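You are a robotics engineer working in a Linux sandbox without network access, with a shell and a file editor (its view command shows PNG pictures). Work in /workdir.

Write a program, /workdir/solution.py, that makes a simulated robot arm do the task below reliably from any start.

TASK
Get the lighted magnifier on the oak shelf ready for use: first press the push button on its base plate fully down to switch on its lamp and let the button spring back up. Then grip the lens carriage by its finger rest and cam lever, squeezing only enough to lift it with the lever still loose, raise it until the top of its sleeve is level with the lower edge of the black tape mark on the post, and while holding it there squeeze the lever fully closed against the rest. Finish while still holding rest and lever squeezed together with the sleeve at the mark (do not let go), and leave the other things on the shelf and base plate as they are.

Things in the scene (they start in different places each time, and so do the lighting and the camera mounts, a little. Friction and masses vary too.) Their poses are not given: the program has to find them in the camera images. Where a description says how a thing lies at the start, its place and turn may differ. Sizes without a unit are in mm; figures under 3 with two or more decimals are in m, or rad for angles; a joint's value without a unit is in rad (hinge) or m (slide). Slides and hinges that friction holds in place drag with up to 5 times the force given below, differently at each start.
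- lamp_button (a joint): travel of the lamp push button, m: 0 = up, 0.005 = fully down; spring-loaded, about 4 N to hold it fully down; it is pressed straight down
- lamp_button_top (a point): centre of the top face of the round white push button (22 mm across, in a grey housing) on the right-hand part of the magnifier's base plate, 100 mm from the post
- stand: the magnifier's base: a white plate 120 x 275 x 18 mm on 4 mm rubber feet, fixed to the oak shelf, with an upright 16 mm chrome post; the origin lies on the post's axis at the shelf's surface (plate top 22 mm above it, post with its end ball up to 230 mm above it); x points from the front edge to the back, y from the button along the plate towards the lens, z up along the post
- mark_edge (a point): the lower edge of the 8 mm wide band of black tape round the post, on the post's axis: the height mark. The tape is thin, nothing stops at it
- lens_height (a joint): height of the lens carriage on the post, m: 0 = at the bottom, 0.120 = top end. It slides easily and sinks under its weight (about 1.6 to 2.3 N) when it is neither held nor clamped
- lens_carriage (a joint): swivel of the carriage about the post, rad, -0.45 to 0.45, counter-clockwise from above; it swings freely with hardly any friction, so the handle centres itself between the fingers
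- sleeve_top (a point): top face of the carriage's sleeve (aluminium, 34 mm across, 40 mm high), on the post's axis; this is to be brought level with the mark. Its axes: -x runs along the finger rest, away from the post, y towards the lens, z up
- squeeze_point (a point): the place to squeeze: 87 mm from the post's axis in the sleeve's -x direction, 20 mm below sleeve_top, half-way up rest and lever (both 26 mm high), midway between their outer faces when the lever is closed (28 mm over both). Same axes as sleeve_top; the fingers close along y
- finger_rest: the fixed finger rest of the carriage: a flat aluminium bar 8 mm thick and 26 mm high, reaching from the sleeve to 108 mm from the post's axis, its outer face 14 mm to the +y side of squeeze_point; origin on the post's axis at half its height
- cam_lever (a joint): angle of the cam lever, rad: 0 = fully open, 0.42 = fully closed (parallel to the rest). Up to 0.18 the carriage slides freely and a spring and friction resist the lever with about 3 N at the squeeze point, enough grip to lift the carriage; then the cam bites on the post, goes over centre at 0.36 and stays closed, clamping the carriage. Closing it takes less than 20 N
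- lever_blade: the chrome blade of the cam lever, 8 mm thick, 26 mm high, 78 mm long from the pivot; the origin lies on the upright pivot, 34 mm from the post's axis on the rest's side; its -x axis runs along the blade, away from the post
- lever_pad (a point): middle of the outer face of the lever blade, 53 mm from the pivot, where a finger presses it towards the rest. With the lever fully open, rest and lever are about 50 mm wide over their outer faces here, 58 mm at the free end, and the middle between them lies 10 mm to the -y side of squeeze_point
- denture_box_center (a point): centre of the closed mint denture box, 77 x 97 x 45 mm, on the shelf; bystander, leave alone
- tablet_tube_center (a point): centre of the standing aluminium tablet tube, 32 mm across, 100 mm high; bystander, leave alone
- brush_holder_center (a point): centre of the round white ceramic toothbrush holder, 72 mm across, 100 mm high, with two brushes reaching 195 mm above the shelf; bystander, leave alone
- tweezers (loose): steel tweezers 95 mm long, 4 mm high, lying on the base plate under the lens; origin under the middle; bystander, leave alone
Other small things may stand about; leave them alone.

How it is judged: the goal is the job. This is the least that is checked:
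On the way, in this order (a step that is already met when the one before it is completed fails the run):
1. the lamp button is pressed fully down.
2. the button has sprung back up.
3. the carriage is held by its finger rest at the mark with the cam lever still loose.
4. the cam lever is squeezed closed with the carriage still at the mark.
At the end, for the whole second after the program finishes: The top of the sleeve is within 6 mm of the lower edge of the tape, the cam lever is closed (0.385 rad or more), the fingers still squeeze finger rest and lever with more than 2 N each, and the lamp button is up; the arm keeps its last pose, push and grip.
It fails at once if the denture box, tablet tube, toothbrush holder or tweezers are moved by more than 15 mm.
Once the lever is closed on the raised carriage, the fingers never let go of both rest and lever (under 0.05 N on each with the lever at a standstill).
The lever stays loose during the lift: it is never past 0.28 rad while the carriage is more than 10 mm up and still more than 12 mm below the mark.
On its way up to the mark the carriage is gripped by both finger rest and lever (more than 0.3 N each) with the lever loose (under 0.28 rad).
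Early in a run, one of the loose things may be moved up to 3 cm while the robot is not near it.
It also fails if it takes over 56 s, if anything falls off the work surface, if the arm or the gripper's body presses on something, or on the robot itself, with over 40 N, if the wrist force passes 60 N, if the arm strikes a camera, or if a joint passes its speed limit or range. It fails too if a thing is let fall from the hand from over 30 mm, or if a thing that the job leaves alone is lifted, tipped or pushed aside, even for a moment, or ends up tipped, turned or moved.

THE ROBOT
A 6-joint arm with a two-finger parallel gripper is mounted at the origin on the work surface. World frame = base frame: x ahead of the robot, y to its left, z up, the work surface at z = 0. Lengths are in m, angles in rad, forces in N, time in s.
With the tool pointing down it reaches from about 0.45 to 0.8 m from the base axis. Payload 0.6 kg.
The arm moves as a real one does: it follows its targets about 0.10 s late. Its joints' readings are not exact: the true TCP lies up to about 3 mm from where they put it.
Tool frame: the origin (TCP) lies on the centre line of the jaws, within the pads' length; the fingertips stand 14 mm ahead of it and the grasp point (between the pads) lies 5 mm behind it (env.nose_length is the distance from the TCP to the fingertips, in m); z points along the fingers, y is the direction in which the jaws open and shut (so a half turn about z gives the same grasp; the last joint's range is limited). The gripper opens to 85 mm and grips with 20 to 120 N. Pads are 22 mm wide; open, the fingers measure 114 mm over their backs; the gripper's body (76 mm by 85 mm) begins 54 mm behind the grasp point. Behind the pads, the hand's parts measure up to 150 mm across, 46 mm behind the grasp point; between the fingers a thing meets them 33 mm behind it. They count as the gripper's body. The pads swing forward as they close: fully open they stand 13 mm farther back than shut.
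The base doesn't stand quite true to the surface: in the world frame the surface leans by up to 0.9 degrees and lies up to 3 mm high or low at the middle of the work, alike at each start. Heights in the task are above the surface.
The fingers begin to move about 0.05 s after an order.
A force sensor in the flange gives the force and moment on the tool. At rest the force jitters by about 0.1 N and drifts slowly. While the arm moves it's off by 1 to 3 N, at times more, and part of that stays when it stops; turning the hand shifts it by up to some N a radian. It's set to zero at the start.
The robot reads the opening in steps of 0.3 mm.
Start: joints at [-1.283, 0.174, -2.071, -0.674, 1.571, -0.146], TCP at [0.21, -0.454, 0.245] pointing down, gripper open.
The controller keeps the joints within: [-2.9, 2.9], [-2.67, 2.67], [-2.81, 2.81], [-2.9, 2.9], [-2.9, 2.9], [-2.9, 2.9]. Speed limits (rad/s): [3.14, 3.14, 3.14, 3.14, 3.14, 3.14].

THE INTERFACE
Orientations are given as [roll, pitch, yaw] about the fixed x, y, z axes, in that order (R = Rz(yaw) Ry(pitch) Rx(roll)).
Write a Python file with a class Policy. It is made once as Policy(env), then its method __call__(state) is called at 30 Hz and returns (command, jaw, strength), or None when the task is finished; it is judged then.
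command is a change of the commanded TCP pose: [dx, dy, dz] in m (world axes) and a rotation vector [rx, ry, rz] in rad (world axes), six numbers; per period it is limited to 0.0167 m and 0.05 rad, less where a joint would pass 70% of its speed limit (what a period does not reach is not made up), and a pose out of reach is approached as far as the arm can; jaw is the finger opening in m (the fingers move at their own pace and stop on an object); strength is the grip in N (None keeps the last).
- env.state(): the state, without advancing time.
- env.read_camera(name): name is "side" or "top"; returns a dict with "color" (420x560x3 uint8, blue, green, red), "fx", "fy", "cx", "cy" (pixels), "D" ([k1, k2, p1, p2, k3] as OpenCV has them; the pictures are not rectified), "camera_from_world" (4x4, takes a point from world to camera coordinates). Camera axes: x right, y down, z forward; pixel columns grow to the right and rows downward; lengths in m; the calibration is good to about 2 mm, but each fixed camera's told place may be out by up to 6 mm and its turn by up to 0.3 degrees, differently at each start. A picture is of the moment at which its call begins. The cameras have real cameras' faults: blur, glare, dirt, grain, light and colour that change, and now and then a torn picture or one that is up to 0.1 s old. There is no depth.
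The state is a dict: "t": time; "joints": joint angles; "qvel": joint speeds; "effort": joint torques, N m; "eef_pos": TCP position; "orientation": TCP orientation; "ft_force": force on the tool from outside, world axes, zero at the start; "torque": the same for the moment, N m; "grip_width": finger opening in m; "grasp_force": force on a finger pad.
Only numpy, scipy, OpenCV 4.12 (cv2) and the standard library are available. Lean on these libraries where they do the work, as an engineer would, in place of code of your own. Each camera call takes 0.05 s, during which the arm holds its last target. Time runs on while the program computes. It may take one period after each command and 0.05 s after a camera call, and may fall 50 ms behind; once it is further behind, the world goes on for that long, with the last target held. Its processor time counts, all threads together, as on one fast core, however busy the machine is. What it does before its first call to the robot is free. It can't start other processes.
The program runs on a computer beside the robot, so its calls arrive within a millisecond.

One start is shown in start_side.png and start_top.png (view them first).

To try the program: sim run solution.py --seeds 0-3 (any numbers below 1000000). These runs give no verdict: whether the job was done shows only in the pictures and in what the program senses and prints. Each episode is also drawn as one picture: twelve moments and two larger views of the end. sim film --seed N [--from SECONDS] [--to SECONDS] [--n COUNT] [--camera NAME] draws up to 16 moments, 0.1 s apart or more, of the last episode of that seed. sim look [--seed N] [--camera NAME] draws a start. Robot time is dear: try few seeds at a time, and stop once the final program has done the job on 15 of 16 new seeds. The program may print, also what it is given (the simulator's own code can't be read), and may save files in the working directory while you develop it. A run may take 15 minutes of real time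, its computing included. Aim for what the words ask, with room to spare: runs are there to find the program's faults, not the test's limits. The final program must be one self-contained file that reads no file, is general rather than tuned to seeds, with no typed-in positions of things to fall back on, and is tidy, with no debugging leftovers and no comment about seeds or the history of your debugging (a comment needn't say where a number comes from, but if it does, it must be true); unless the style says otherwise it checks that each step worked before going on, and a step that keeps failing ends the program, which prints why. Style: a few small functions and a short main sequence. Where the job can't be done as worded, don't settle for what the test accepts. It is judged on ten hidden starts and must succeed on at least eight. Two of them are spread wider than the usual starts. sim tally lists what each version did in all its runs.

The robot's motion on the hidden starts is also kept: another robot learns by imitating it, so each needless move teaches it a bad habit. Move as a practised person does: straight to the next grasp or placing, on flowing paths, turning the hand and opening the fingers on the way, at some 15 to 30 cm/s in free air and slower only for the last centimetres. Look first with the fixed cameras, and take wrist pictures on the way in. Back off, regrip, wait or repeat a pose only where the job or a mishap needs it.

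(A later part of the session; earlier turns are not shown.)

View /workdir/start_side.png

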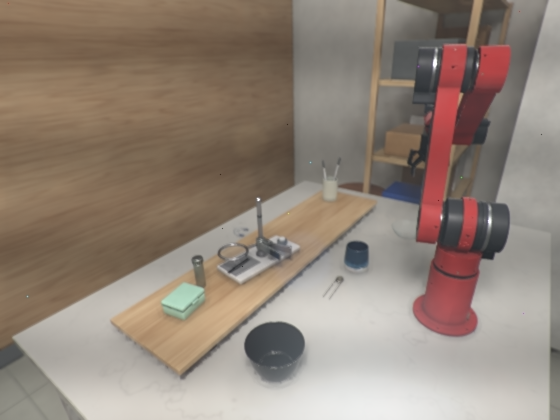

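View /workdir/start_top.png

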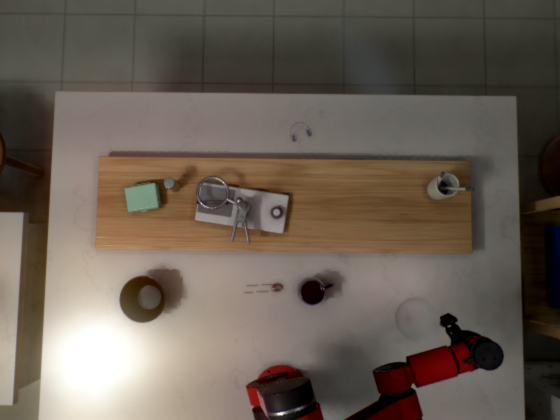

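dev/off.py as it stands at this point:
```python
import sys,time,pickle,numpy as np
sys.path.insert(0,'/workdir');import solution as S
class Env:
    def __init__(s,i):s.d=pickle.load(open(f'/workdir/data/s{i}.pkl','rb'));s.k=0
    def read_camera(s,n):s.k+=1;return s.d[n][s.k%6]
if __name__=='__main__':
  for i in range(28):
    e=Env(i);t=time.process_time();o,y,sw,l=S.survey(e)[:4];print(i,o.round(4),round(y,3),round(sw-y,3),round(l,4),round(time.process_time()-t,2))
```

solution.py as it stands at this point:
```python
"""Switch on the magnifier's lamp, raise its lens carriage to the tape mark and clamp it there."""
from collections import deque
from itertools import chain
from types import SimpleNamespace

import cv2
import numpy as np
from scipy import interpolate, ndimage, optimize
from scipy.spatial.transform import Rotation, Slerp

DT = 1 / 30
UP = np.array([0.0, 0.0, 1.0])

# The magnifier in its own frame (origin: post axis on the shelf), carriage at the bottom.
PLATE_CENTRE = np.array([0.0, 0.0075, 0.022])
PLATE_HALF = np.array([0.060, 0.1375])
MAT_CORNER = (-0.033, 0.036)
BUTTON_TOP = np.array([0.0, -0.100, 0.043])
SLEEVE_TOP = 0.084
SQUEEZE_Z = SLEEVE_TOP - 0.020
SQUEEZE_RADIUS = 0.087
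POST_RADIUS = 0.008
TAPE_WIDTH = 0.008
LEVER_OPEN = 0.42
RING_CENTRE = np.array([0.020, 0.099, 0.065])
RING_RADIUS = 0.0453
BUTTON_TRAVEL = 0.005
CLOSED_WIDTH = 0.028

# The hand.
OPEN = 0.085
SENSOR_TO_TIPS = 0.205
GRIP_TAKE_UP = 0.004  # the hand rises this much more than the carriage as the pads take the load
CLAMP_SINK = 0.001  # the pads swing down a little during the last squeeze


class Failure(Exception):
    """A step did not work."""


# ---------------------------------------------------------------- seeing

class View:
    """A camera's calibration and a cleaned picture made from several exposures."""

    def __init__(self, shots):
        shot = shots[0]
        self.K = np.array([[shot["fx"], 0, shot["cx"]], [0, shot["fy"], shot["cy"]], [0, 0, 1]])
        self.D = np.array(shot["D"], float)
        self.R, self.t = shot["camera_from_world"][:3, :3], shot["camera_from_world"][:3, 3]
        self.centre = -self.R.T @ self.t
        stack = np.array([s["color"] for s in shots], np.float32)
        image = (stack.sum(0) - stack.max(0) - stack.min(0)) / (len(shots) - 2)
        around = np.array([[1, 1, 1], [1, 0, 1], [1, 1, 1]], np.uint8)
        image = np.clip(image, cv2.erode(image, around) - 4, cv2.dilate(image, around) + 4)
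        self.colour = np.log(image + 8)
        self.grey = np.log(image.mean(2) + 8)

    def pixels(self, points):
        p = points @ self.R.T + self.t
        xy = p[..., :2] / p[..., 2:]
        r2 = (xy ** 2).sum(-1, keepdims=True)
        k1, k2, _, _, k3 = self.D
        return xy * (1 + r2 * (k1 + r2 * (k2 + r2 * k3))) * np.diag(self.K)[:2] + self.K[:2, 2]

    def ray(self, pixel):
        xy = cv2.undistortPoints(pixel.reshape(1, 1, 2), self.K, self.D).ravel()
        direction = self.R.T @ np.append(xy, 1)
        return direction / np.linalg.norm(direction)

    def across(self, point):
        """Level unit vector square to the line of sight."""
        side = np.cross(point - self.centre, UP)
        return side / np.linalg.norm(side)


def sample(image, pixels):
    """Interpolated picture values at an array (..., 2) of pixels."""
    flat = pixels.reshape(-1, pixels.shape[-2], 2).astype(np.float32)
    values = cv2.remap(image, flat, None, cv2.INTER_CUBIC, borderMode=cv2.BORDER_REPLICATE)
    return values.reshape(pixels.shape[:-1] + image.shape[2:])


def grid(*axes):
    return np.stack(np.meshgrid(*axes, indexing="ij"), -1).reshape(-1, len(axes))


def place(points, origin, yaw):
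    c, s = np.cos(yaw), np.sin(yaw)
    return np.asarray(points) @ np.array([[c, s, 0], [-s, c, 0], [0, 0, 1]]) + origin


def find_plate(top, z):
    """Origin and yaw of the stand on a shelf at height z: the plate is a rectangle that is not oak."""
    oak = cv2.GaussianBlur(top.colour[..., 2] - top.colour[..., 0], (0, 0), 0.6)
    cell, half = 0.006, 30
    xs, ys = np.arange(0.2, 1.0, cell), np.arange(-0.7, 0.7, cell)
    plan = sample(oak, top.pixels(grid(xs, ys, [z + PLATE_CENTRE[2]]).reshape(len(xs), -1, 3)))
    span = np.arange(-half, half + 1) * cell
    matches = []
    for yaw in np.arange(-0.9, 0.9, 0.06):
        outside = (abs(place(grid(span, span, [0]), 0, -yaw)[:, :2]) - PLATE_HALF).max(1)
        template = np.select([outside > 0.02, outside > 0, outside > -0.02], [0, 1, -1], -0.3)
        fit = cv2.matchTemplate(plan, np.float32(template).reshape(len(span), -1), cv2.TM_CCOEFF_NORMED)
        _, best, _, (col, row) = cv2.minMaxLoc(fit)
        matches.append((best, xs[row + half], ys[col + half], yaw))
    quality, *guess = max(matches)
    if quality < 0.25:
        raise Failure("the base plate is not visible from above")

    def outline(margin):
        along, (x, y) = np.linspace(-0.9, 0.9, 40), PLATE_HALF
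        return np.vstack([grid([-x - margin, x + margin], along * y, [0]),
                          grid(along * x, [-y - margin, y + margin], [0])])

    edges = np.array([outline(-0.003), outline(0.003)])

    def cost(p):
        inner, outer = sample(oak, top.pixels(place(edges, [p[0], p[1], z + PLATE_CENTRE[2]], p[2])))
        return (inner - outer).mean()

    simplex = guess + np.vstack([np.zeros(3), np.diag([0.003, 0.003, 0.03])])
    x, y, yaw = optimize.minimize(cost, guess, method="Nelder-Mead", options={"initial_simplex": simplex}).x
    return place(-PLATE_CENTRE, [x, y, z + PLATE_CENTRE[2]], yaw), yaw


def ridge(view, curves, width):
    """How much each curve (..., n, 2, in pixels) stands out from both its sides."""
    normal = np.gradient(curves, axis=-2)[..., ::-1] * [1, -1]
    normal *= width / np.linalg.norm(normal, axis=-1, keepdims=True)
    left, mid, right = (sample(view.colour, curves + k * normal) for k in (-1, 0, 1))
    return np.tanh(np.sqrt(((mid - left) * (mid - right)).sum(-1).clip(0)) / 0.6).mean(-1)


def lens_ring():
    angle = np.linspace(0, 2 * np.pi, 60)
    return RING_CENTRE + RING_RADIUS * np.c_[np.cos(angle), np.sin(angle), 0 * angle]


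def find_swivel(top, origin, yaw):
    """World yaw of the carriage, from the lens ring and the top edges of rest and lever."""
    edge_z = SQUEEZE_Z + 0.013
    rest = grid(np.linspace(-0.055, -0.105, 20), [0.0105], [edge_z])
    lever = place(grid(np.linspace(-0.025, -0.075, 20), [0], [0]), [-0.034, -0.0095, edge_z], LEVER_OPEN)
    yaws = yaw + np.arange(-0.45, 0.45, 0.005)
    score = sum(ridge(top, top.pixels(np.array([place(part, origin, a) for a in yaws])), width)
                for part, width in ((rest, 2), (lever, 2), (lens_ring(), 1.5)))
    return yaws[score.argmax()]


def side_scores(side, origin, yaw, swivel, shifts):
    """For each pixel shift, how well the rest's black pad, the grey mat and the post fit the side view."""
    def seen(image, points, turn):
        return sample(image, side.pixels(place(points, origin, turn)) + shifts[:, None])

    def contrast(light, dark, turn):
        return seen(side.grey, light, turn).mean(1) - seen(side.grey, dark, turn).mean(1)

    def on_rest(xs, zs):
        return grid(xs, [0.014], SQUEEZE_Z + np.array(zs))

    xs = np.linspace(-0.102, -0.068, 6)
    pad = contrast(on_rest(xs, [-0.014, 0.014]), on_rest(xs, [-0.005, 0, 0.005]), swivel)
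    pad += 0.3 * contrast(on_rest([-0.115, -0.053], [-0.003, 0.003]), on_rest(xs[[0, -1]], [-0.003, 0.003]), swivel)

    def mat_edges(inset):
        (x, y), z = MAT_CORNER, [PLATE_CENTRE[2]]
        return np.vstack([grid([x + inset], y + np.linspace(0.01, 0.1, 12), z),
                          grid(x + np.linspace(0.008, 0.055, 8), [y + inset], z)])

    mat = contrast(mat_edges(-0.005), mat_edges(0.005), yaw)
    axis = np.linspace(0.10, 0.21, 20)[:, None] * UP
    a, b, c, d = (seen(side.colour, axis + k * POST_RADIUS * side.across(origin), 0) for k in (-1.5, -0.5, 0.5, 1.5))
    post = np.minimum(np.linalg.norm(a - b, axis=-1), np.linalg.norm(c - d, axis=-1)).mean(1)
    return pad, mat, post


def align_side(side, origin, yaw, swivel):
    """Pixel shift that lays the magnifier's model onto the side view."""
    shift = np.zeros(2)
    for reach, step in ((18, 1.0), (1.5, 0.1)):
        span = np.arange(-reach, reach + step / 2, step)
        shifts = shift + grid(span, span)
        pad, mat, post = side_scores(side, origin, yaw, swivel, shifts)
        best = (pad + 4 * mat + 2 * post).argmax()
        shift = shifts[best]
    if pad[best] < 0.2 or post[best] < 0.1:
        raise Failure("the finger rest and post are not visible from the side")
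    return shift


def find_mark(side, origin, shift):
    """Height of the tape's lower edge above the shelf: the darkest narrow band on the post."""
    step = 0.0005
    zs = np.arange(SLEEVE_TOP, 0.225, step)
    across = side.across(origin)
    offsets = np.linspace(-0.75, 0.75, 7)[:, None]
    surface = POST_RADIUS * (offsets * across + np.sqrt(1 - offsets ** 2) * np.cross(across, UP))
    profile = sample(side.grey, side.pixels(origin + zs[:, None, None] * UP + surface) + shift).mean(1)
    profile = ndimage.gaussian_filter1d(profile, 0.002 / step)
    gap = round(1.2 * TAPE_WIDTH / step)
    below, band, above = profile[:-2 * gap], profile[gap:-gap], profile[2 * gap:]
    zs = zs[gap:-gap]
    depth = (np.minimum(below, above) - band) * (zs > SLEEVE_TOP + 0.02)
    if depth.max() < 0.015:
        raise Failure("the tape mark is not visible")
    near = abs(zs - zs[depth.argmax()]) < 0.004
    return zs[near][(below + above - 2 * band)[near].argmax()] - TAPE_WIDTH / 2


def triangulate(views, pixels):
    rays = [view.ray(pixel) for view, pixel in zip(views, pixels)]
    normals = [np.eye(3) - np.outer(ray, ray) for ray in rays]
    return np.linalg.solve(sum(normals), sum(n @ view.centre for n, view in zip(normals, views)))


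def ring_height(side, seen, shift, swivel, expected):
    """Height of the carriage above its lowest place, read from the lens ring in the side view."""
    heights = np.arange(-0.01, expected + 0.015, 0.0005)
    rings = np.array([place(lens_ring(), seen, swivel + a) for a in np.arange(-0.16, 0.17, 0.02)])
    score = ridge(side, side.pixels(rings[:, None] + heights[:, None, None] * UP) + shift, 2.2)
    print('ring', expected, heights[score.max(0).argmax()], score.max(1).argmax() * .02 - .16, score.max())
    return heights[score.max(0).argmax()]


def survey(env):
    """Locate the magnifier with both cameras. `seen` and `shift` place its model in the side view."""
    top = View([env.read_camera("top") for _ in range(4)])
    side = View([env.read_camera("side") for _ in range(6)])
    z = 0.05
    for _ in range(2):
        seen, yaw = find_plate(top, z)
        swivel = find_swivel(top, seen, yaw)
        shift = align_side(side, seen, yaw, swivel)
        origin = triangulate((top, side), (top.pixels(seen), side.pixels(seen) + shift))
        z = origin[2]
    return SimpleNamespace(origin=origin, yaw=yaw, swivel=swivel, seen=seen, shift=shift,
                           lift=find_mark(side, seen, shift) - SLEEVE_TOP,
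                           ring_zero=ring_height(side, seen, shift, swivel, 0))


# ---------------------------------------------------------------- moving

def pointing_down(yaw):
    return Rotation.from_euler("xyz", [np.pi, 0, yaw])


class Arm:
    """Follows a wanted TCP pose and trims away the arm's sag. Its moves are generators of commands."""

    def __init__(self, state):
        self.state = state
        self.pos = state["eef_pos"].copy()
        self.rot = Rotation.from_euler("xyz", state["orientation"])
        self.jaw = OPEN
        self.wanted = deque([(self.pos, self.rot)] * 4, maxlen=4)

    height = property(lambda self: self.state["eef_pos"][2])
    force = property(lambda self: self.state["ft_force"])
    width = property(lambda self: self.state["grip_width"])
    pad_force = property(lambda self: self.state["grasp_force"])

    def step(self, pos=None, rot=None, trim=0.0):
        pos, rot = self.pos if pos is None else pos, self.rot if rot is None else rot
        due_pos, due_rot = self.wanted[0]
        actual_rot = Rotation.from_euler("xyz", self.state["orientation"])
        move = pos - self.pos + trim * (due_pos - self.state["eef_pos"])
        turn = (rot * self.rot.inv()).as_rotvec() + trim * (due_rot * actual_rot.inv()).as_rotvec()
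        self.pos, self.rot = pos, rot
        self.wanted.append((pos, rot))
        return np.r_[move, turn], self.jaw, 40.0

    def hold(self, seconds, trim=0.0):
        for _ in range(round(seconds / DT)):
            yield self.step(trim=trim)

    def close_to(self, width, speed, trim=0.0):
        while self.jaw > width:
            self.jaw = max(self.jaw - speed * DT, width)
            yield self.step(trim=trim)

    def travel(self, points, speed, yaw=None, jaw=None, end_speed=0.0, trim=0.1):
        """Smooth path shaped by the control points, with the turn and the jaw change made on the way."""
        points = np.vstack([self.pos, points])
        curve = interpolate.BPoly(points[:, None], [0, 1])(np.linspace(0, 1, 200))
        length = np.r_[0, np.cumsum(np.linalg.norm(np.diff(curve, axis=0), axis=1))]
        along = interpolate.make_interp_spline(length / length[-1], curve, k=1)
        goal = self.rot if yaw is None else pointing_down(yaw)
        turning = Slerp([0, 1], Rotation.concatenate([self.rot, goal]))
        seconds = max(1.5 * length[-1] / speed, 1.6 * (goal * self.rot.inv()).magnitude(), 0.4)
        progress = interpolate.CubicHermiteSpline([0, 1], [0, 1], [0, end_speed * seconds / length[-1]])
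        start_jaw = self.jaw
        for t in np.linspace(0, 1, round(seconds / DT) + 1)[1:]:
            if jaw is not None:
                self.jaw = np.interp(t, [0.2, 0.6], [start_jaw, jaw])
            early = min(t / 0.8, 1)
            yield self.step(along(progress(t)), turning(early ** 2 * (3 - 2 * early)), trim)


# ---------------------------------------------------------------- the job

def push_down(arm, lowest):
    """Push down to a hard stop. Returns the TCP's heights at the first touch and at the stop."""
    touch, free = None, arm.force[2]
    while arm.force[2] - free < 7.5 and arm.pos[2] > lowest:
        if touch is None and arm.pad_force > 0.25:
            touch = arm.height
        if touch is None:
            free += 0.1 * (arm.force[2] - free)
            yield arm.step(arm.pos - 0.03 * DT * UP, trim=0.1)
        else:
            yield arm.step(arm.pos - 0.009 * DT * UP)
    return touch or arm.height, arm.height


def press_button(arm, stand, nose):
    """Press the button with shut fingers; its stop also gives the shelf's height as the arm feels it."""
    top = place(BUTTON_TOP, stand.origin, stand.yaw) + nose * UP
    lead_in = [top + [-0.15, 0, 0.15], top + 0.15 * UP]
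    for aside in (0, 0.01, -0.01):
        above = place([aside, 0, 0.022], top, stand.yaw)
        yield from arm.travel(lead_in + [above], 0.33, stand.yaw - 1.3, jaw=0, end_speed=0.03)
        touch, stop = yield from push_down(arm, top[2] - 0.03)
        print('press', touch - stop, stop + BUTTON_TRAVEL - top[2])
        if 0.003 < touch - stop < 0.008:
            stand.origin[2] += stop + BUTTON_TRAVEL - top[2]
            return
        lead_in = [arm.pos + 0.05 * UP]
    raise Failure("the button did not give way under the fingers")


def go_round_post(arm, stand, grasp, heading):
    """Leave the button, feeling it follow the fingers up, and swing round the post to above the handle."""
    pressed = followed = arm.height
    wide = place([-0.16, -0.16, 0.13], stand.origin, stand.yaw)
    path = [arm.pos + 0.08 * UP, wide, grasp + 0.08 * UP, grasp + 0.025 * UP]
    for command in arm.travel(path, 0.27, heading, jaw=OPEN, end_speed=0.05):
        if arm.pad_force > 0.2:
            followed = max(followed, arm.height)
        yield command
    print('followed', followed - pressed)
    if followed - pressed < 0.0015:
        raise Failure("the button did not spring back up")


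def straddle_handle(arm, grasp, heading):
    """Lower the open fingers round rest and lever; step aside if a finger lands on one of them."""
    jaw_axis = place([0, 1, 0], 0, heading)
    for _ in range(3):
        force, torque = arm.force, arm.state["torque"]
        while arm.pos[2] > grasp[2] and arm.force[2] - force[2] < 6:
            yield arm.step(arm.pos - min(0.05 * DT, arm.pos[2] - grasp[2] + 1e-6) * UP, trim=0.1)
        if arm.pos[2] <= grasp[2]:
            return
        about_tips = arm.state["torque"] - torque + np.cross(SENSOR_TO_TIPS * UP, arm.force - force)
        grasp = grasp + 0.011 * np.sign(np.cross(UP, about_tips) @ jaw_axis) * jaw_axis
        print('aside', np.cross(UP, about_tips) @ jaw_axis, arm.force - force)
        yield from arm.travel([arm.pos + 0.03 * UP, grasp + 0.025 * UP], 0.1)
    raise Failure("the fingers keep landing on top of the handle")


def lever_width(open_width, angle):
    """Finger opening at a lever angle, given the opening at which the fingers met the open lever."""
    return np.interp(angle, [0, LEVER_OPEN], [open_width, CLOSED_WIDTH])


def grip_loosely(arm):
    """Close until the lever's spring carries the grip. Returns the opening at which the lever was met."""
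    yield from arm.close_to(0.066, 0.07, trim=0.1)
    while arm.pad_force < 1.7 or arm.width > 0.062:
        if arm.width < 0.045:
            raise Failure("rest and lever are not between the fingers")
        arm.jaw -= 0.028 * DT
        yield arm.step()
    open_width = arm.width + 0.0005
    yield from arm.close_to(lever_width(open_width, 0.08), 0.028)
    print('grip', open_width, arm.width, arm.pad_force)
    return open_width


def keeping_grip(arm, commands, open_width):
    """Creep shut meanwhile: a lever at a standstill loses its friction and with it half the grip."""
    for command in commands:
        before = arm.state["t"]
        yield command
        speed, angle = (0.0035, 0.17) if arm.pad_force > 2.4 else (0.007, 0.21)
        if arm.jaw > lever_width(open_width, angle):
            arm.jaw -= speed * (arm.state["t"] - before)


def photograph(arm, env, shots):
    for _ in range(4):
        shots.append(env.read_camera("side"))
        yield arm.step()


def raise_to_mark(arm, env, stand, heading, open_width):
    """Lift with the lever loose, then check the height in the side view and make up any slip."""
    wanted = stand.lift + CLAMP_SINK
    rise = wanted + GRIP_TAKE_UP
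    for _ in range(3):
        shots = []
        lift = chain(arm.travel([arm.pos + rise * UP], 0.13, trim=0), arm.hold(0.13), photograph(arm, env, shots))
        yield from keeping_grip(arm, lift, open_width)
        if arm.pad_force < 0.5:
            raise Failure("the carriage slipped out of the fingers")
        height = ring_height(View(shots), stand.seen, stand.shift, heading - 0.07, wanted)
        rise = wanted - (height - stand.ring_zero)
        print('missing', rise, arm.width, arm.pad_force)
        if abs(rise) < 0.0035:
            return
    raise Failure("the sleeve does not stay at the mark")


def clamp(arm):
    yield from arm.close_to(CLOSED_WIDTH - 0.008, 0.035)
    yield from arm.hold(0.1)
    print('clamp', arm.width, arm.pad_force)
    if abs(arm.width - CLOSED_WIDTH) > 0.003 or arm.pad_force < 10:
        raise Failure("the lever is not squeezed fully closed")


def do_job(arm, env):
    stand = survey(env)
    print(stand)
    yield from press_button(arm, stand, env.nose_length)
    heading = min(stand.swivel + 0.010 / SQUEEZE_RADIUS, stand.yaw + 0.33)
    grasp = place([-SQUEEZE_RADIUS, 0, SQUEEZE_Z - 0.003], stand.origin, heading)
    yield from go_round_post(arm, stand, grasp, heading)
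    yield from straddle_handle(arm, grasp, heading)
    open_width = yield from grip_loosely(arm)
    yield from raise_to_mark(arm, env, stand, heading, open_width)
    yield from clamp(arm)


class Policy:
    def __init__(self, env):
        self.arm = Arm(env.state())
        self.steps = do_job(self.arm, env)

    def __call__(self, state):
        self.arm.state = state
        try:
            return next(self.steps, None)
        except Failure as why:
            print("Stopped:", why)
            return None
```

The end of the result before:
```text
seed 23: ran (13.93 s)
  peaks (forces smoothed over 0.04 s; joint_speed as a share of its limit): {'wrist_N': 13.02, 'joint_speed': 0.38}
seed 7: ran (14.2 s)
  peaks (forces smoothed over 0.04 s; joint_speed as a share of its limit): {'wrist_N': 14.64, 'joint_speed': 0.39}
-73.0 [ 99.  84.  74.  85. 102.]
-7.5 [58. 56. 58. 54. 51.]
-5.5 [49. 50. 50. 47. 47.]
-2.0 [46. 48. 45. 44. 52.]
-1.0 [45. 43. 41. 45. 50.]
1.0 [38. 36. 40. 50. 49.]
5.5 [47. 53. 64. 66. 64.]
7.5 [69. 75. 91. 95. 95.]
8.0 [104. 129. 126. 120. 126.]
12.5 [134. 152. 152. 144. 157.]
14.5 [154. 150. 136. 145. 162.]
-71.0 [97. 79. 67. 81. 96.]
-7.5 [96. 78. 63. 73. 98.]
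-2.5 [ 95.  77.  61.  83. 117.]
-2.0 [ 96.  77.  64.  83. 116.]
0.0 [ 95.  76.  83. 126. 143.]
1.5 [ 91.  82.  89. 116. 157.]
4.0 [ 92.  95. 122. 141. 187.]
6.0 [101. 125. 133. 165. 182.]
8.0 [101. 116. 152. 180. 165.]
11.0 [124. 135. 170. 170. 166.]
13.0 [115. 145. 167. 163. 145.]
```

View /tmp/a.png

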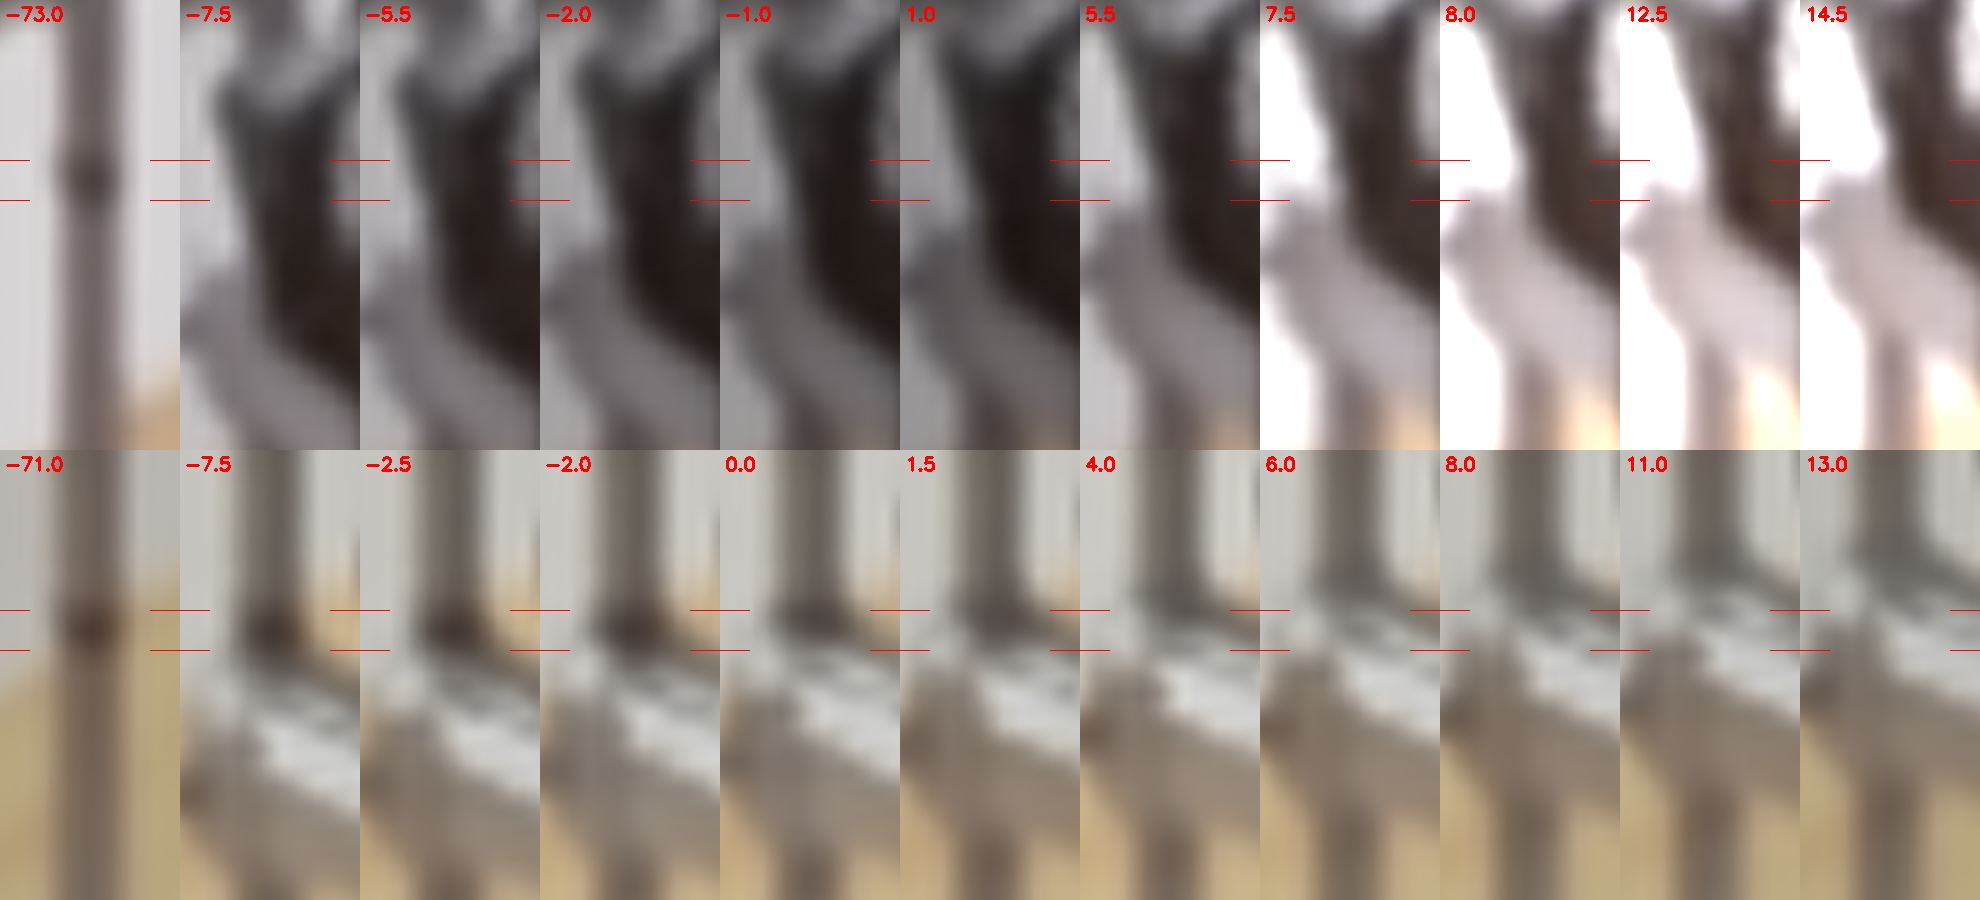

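```bash
cd /workdir; python3 - <<'E'
import re
s=open('solution.py').read()
s=s.replace('''                           lift=find_mark(side, seen, shift) - SLEEVE_TOP,
                           ring_zero=ring_height(side, seen, shift, swivel, 0))''','''                           lift=find_mark(side, seen, shift) - SLEEVE_TOP)''')
s=s.replace('''        height = ring_height(View(shots), stand.seen, stand.shift, heading - 0.07, wanted)
        rise = wanted - (height - stand.ring_zero)
''','''        rise = wanted - ring_height(View(shots), stand.seen, stand.shift, heading - 0.07, wanted)
''')
open('solution.py','w').write(s)
E
cd dev; cat > margin.py <<'E'
from off import *
import solution as S,inspect,glob
src=inspect.getsource(S.find_mark).replace("    near =","    INFO['tape']=(depth.max(),depth[abs(zs-zs[depth.argmax()])>.008].max())\n    near =")
src+=inspect.getsource(S.find_plate).replace("    if quality","    INFO['plate']=(quality,max(m[0] for m in matches if np.hypot(m[1]-guess[0],m[2]-guess[1])>.03 or abs(m[3]-guess[2])>.4))\n    if quality")
src+=inspect.getsource(S.align_side).replace("        shift = shifts[best]","        t=pad+4*mat+2*post\n        if step==1:INFO['side']=(t.max(),t[np.abs(shifts-shifts[best]).max(1)>2].max())\n        INFO['parts']=(pad[best],mat[best],post[best])\n        shift = shifts[best]")
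S.INFO={};exec(src,S.__dict__)
for i in sorted(int(f.split('/s')[-1][:-4]) for f in glob.glob('/workdir/data/s[0-9]*.pkl')):
    st=S.survey(Env(i));print(i,'%.4f %.4f %.2f'%(st.lift,st.origin[2],st.swivel-st.yaw),{k:np.round(np.array(v,float),3).tolist() for k,v in S.INFO.items()})
E
python3 margin.py
```

```text
0 0.0920 0.0430 -0.04 {'plate': [0.51, 0.246], 'side': [3.306, 1.554], 'parts': [1.161, 0.301, 0.531], 'tape': [0.252, 0.043]}
1 0.0500 0.0577 0.09 {'plate': [0.48, 0.238], 'side': [3.118, 1.453], 'parts': [1.263, 0.263, 0.441], 'tape': [0.105, 0.038]}
2 0.0800 0.0486 0.17 {'plate': [0.541, 0.247], 'side': [3.423, 1.712], 'parts': [1.133, 0.299, 0.637], 'tape': [0.244, 0.026]}
3 0.0570 0.0522 0.03 {'plate': [0.562, 0.257], 'side': [3.183, 1.841], 'parts': [1.164, 0.22, 0.572], 'tape': [0.222, 0.033]}
4 0.0725 0.0482 0.00 {'plate': [0.558, 0.236], 'side': [3.798, 1.718], 'parts': [1.581, 0.27, 0.578], 'tape': [0.315, 0.039]}
5 0.0925 0.0525 0.14 {'plate': [0.499, 0.23], 'side': [2.956, 1.595], 'parts': [1.038, 0.22, 0.594], 'tape': [0.235, 0.065]}
6 0.0570 0.0527 0.02 {'plate': [0.539, 0.232], 'side': [3.195, 1.682], 'parts': [1.308, 0.23, 0.512], 'tape': [0.291, 0.028]}
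7 0.0715 0.0498 -0.00 {'plate': [0.563, 0.237], 'side': [3.464, 2.539], 'parts': [1.187, 0.267, 0.774], 'tape': [0.236, 0.061]}
8 0.0710 0.0543 -0.13 {'plate': [0.483, 0.25], 'side': [3.62, 1.553], 'parts': [1.531, 0.232, 0.59], 'tape': [0.246, 0.015]}
9 0.0710 0.0374 0.16 {'plate': [0.492, 0.259], 'side': [2.728, 1.187], 'parts': [1.028, 0.266, 0.387], 'tape': [0.223, 0.019]}
10 0.0925 0.0450 -0.07 {'plate': [0.512, 0.239], 'side': [3.365, 1.591], 'parts': [0.878, 0.309, 0.673], 'tape': [0.199, 0.047]}
11 0.0765 0.0574 0.05 {'plate': [0.375, 0.22], 'side': [1.987, 1.37], 'parts': [0.994, 0.127, 0.326], 'tape': [0.235, 0.038]}
12 0.0875 0.0525 0.18 {'plate': [0.49, 0.227], 'side': [4.263, 2.023], 'parts': [1.813, 0.213, 0.828], 'tape': [0.327, 0.024]}
13 0.0935 0.0491 0.19 {'plate': [0.505, 0.24], 'side': [2.987, 2.092], 'parts': [1.15, 0.186, 0.587], 'tape': [0.287, 0.013]}
14 0.0755 0.0552 -0.17 {'plate': [0.467, 0.254], 'side': [4.419, 2.146], 'parts': [1.661, 0.264, 0.877], 'tape': [0.171, 0.023]}
15 0.0940 0.0483 0.14 {'plate': [0.513, 0.245], 'side': [3.711, 2.101], 'parts': [1.671, 0.267, 0.586], 'tape': [0.119, 0.007]}
16 0.0860 0.0572 -0.02 {'plate': [0.463, 0.202], 'side': [3.435, 1.825], 'parts': [1.644, 0.204, 0.499], 'tape': [0.264, 0.025]}
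17 0.0500 0.0626 0.13 {'plate': [0.484, 0.214], 'side': [2.788, 1.224], 'parts': [1.075, 0.215, 0.483], 'tape': [0.228, 0.021]}
18 0.0550 0.0486 -0.15 {'plate': [0.498, 0.235], 'side': [2.649, 1.196], 'parts': [1.019, 0.27, 0.355], 'tape': [0.206, 0.027]}
19 0.0900 0.0568 0.04 {'plate': [0.527, 0.259], 'side': [4.481, 2.199], 'parts': [1.355, 0.385, 0.865], 'tape': [0.323, 0.064]}
20 0.0710 0.0527 0.08 {'plate': [0.534, 0.239], 'side': [3.949, 1.831], 'parts': [1.809, 0.247, 0.604], 'tape': [0.292, 0.037]}
21 0.0805 0.0464 -0.02 {'plate': [0.534, 0.239], 'side': [3.352, 2.351], 'parts': [1.092, 0.186, 0.772], 'tape': [0.196, 0.026]}
22 0.0745 0.0490 -0.04 {'plate': [0.539, 0.252], 'side': [3.787, 1.526], 'parts': [1.318, 0.309, 0.635], 'tape': [0.229, 0.076]}
23 0.0725 0.0455 -0.20 {'plate': [0.511, 0.219], 'side': [3.514, 2.046], 'parts': [1.121, 0.263, 0.754], 'tape': [0.211, 0.064]}
24 0.0840 0.0631 0.08 {'plate': [0.547, 0.234], 'side': [3.208, 1.67], 'parts': [1.096, 0.275, 0.559], 'tape': [0.257, 0.058]}
25 0.0625 0.0529 0.08 {'plate': [0.473, 0.236], 'side': [3.786, 1.878], 'parts': [1.445, 0.195, 0.821], 'tape': [0.17, 0.02]}
26 0.0580 0.0542 -0.13 {'plate': [0.495, 0.276], 'side': [3.055, 1.325], 'parts': [1.249, 0.273, 0.44], 'tape': [0.154, 0.114]}
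27 0.0935 0.0426 0.04 {'plate': [0.542, 0.216], 'side': [4.083, 2.206], 'parts': [1.323, 0.302, 0.809], 'tape': [0.231, 0.079]}
```

```bash
cd /workdir/dev; sed -i "s/depth\[abs(zs-zs\[depth.argmax()\])>.008\].max())/depth[abs(zs-zs[depth.argmax()])>.008].max(),zs[(depth*(abs(zs-zs[depth.argmax()])>.008)).argmax()])/" margin.py; python3 margin.py | awk '{print $1,$(NF-2),$(NF-1),$NF}' | paste - - - -
```

```bash
cd /workdir/dev; cat > clear.py <<'E'
# clearance of a box model of the hand to the post, handle and toothbrush holder, along the planned path
from off import *
from solution import *
import solution as S
def hand(pos,rot,jaw):
    tip=.014-.013*(jaw/.085)**2;P=[]
    for z,hy,hx in [(tip,jaw/2+.008,.011),(tip-.02,jaw/2+.015,.011),(-.035,jaw/4+.045,.018),(-.051,.064+jaw*.13,.02),(-.07,.064+jaw*.13,.02),(-.06,.043,.038),(-.1,.043,.038),(-.15,.043,.038),(-.2,.04,.04)]:
        t=np.linspace(-1,1,9);P+=[grid([-hx,hx],t*hy,[z]),grid(t*hx,[-hy,hy],[z])]
    return rot.apply(np.vstack(P))+pos
def cyl(P,c,r,top):return np.hypot(np.maximum(np.linalg.norm(P[:,:2]-c[:2],axis=1)-r,0),np.maximum(P[:,2]-top,0)).min()
def run(x,y,yaw,sw):
    st=SimpleNamespace(origin=np.array([x,y,.051]),yaw=yaw,swivel=yaw+sw)
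    arm=Arm({'eef_pos':np.array([.208,-.449,.24]),'orientation':[np.pi,0,-1.138],'grasp_force':0,'ft_force':np.zeros(3)})
    out=[];g=press_button(arm,st,.014);top=place(BUTTON_TOP,st.origin,yaw)
    for _ in g:
        out.append((arm.pos,arm.rot,arm.jaw))
        if arm.pos[2]<top[2]+.009:break
    h=min(st.swivel+.115,yaw+.33);gr=place([-.087,0,.061],st.origin,h);n=len(out)
    try:
        for _ in go_round_post(arm,st,gr,h):out.append((arm.pos,arm.rot,arm.jaw))
    except Failure:pass
    H=[hand(*o) for o in out]
    post=min(cyl(P,st.origin,.01,.281) for P in H)
    bars=np.vstack([place(place(grid(np.linspace(0,-.078,12),[0],[0]),[-.034,-.0095,0],.42),st.origin,st.swivel),place(grid(np.linspace(0,-.108,12),[.01],[0]),st.origin,st.swivel)])
    bar=min(cyl(P,b,.004,.128) for P in H for b in bars)
    hs=[np.array([hx,min(top[1]-np.sqrt(max(.12**2-(hx-top[0])**2,0)),-.3),0]) for hx in(.5,.55,.6,.66)]
    cup=min(cyl(P,c,.036,.151) for P in H for c in hs);brush=min(cyl(P,c,.06,.246) for P in H for c in hs)
    v=np.linalg.norm(np.diff([o[0] for o in out],axis=0),axis=1)*30
    return np.round(np.array([post,bar,cup,brush])*1e3),v[:n-1].max().round(2),v[n:].max().round(2)
S.print=lambda *a:0
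for x,y in((.53,-.2),(.64,-.2),(.58,.25)):
    for yaw in(-.4,0,.4):
        for sw in(-.25,.25):print(x,y,yaw,sw,*run(x,y,yaw,sw))
E
python3 clear.py
```

```text
0 [0.252, 0.043, 0.213]}	1 [0.105, 0.038, 0.211]}	2 [0.244, 0.026, 0.213]}	3 [0.222, 0.033, 0.215]}
4 [0.315, 0.039, 0.214]}	5 [0.235, 0.065, 0.213]}	6 [0.291, 0.028, 0.212]}	7 [0.236, 0.061, 0.215]}
8 [0.246, 0.015, 0.213]}	9 [0.223, 0.019, 0.19]}	10 [0.199, 0.047, 0.143]}	11 [0.235, 0.038, 0.214]}
12 [0.327, 0.024, 0.215]}	13 [0.287, 0.013, 0.159]}	14 [0.171, 0.023, 0.214]}	15 [0.119, 0.007, 0.128]}
16 [0.264, 0.025, 0.209]}	17 [0.228, 0.021, 0.192]}	18 [0.206, 0.027, 0.214]}	19 [0.323, 0.064, 0.212]}
20 [0.292, 0.037, 0.215]}	21 [0.196, 0.026, 0.195]}	22 [0.229, 0.076, 0.214]}	23 [0.211, 0.064, 0.213]}
24 [0.257, 0.058, 0.208]}	25 [0.17, 0.02, 0.21]}	26 [0.154, 0.114, 0.212]}	27 [0.231, 0.079, 0.215]}
```

```text
0.53 -0.2 -0.4 -0.25 [34.  8. 17.  0.] 0.32 0.19
0.53 -0.2 -0.4 0.25 [29.  8. 17.  0.] 0.32 0.12
0.53 -0.2 0 -0.25 [34.  8. 27.  0.] 0.32 0.19
0.53 -0.2 0 0.25 [29.  8. 27.  0.] 0.32 0.12
0.53 -0.2 0.4 -0.25 [31.  8.  8.  0.] 0.32 0.19
0.53 -0.2 0.4 0.25 [29.  8.  5.  0.] 0.32 0.12
0.64 -0.2 -0.4 -0.25 [34.  8. 25.  0.] 0.32 0.19
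0.64 -0.2 -0.4 0.25 [29.  8. 17.  0.] 0.32 0.12
0.64 -0.2 0 -0.25 [34.  8. 12.  0.] 0.32 0.19
0.64 -0.2 0 0.25 [29.  8.  7.  0.] 0.32 0.12
0.64 -0.2 0.4 -0.25 [31.  8.  0.  0.] 0.32 0.19
0.64 -0.2 0.4 0.25 [29.  8.  0.  0.] 0.32 0.12
0.58 0.25 -0.4 -0.25 [ 34.   8. 181. 111.] 0.32 0.19
0.58 0.25 -0.4 0.25 [ 29.   8. 181. 111.] 0.32 0.12
0.58 0.25 0 -0.25 [ 34.   8. 170. 103.] 0.32 0.19
0.58 0.25 0 0.25 [ 29.   8. 170. 103.] 0.32 0.12
0.58 0.25 0.4 -0.25 [ 34.   8. 163.  99.] 0.32 0.19
0.58 0.25 0.4 0.25 [ 29.   8. 163.  99.] 0.32 0.12
```

```bash
cd /workdir; python3 - <<'E'
s=open('solution.py').read()
s=s.replace("(zs > SLEEVE_TOP + 0.02)","(zs > SLEEVE_TOP + 0.02) * (zs < BALL_UNDERSIDE)")
s=s.replace("TAPE_WIDTH = 0.008\n","TAPE_WIDTH = 0.008\nBALL_UNDERSIDE = 0.204\n")
s=s.replace("0.33, stand.yaw - 1.3, jaw=0","0.32, PRESS_YAW, jaw=0")
s=s.replace("SENSOR_TO_TIPS =","PRESS_YAW = -1.45  # the hand's narrow side faces the post and the shelf's right-hand end\nSENSOR_TO_TIPS =")
s=s.replace("[-0.16, -0.16, 0.13]","[-0.19, -0.07, 0.13]")
s=s.replace("1.6 * (goal","1.25 * (goal").replace("t / 0.8, 1","t / 0.87, 1")
s=s.replace("np.interp(t, [0.2, 0.6], [start_jaw, jaw])","np.interp(t, [0.25, 0.7], [start_jaw, jaw])")
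s=s.replace("[top + [-0.15, 0, 0.15], top + 0.15 * UP]","[top + [-0.2, 0.03, 0.16], top + 0.15 * UP]")
open('solution.py','w').write(s)
E
cd dev; sed -i 's/,-.3),0\]) for/,-.36),0]) for/; s/cyl(P,c,.06,.246)/cyl(P,c,.05,.246)/; s/for x,y in((.53,-.2),(.64,-.2),(.58,.25))/for x,y in((.53,-.19),(.64,-.19))/; s/for yaw in(-.4,0,.4)/for yaw in(-.35,0,.35)/' clear.py; sed -i 's/    H=\[hand/    out+=out[-1:]\n    H=[hand/; s/for P in H for b in bars/for P in H[:-14] for b in bars/; s/return np.round(np.array(\[post,bar,cup,brush\])\*1e3)/return np.round(np.array([post,bar,cup,brush,min(cyl(H[n-1],c,.05,.246) for c in hs),min(cyl(P,c,.05,.246) for c in hs for P in H[:n])])*1e3),len(out)-n/' clear.py; python3 clear.py
```

```text
0.53 -0.19 -0.35 -0.25 [18. 40. 38. 22. 22. 22.] 41 0.31 0.25
0.53 -0.19 -0.35 0.25 [19. 26. 38. 22. 22. 22.] 55 0.31 0.16
0.53 -0.19 0 -0.25 [19. 41. 35. 18. 19. 19.] 50 0.31 0.21
0.53 -0.19 0 0.25 [18. 27. 35. 13. 19. 19.] 68 0.31 0.13
0.53 -0.19 0.35 -0.25 [19. 39. 30.  0. 14. 11.] 63 0.31 0.16
0.53 -0.19 0.35 0.25 [18. 28. 24.  0. 14. 11.] 81 0.31 0.11
0.64 -0.19 -0.35 -0.25 [18. 40. 30.  4. 16.  4.] 41 0.31 0.25
0.64 -0.19 -0.35 0.25 [19. 26. 30.  1. 16.  4.] 55 0.31 0.16
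0.64 -0.19 0 -0.25 [19. 41. 23.  0.  9.  0.] 50 0.31 0.21
0.64 -0.19 0 0.25 [18. 27. 22.  0.  9.  0.] 68 0.31 0.13
0.64 -0.19 0.35 -0.25 [19. 39. 18.  0. 13.  0.] 63 0.31 0.16
0.64 -0.19 0.35 0.25 [18. 28. 18.  0. 13.  0.] 81 0.31 0.11
```

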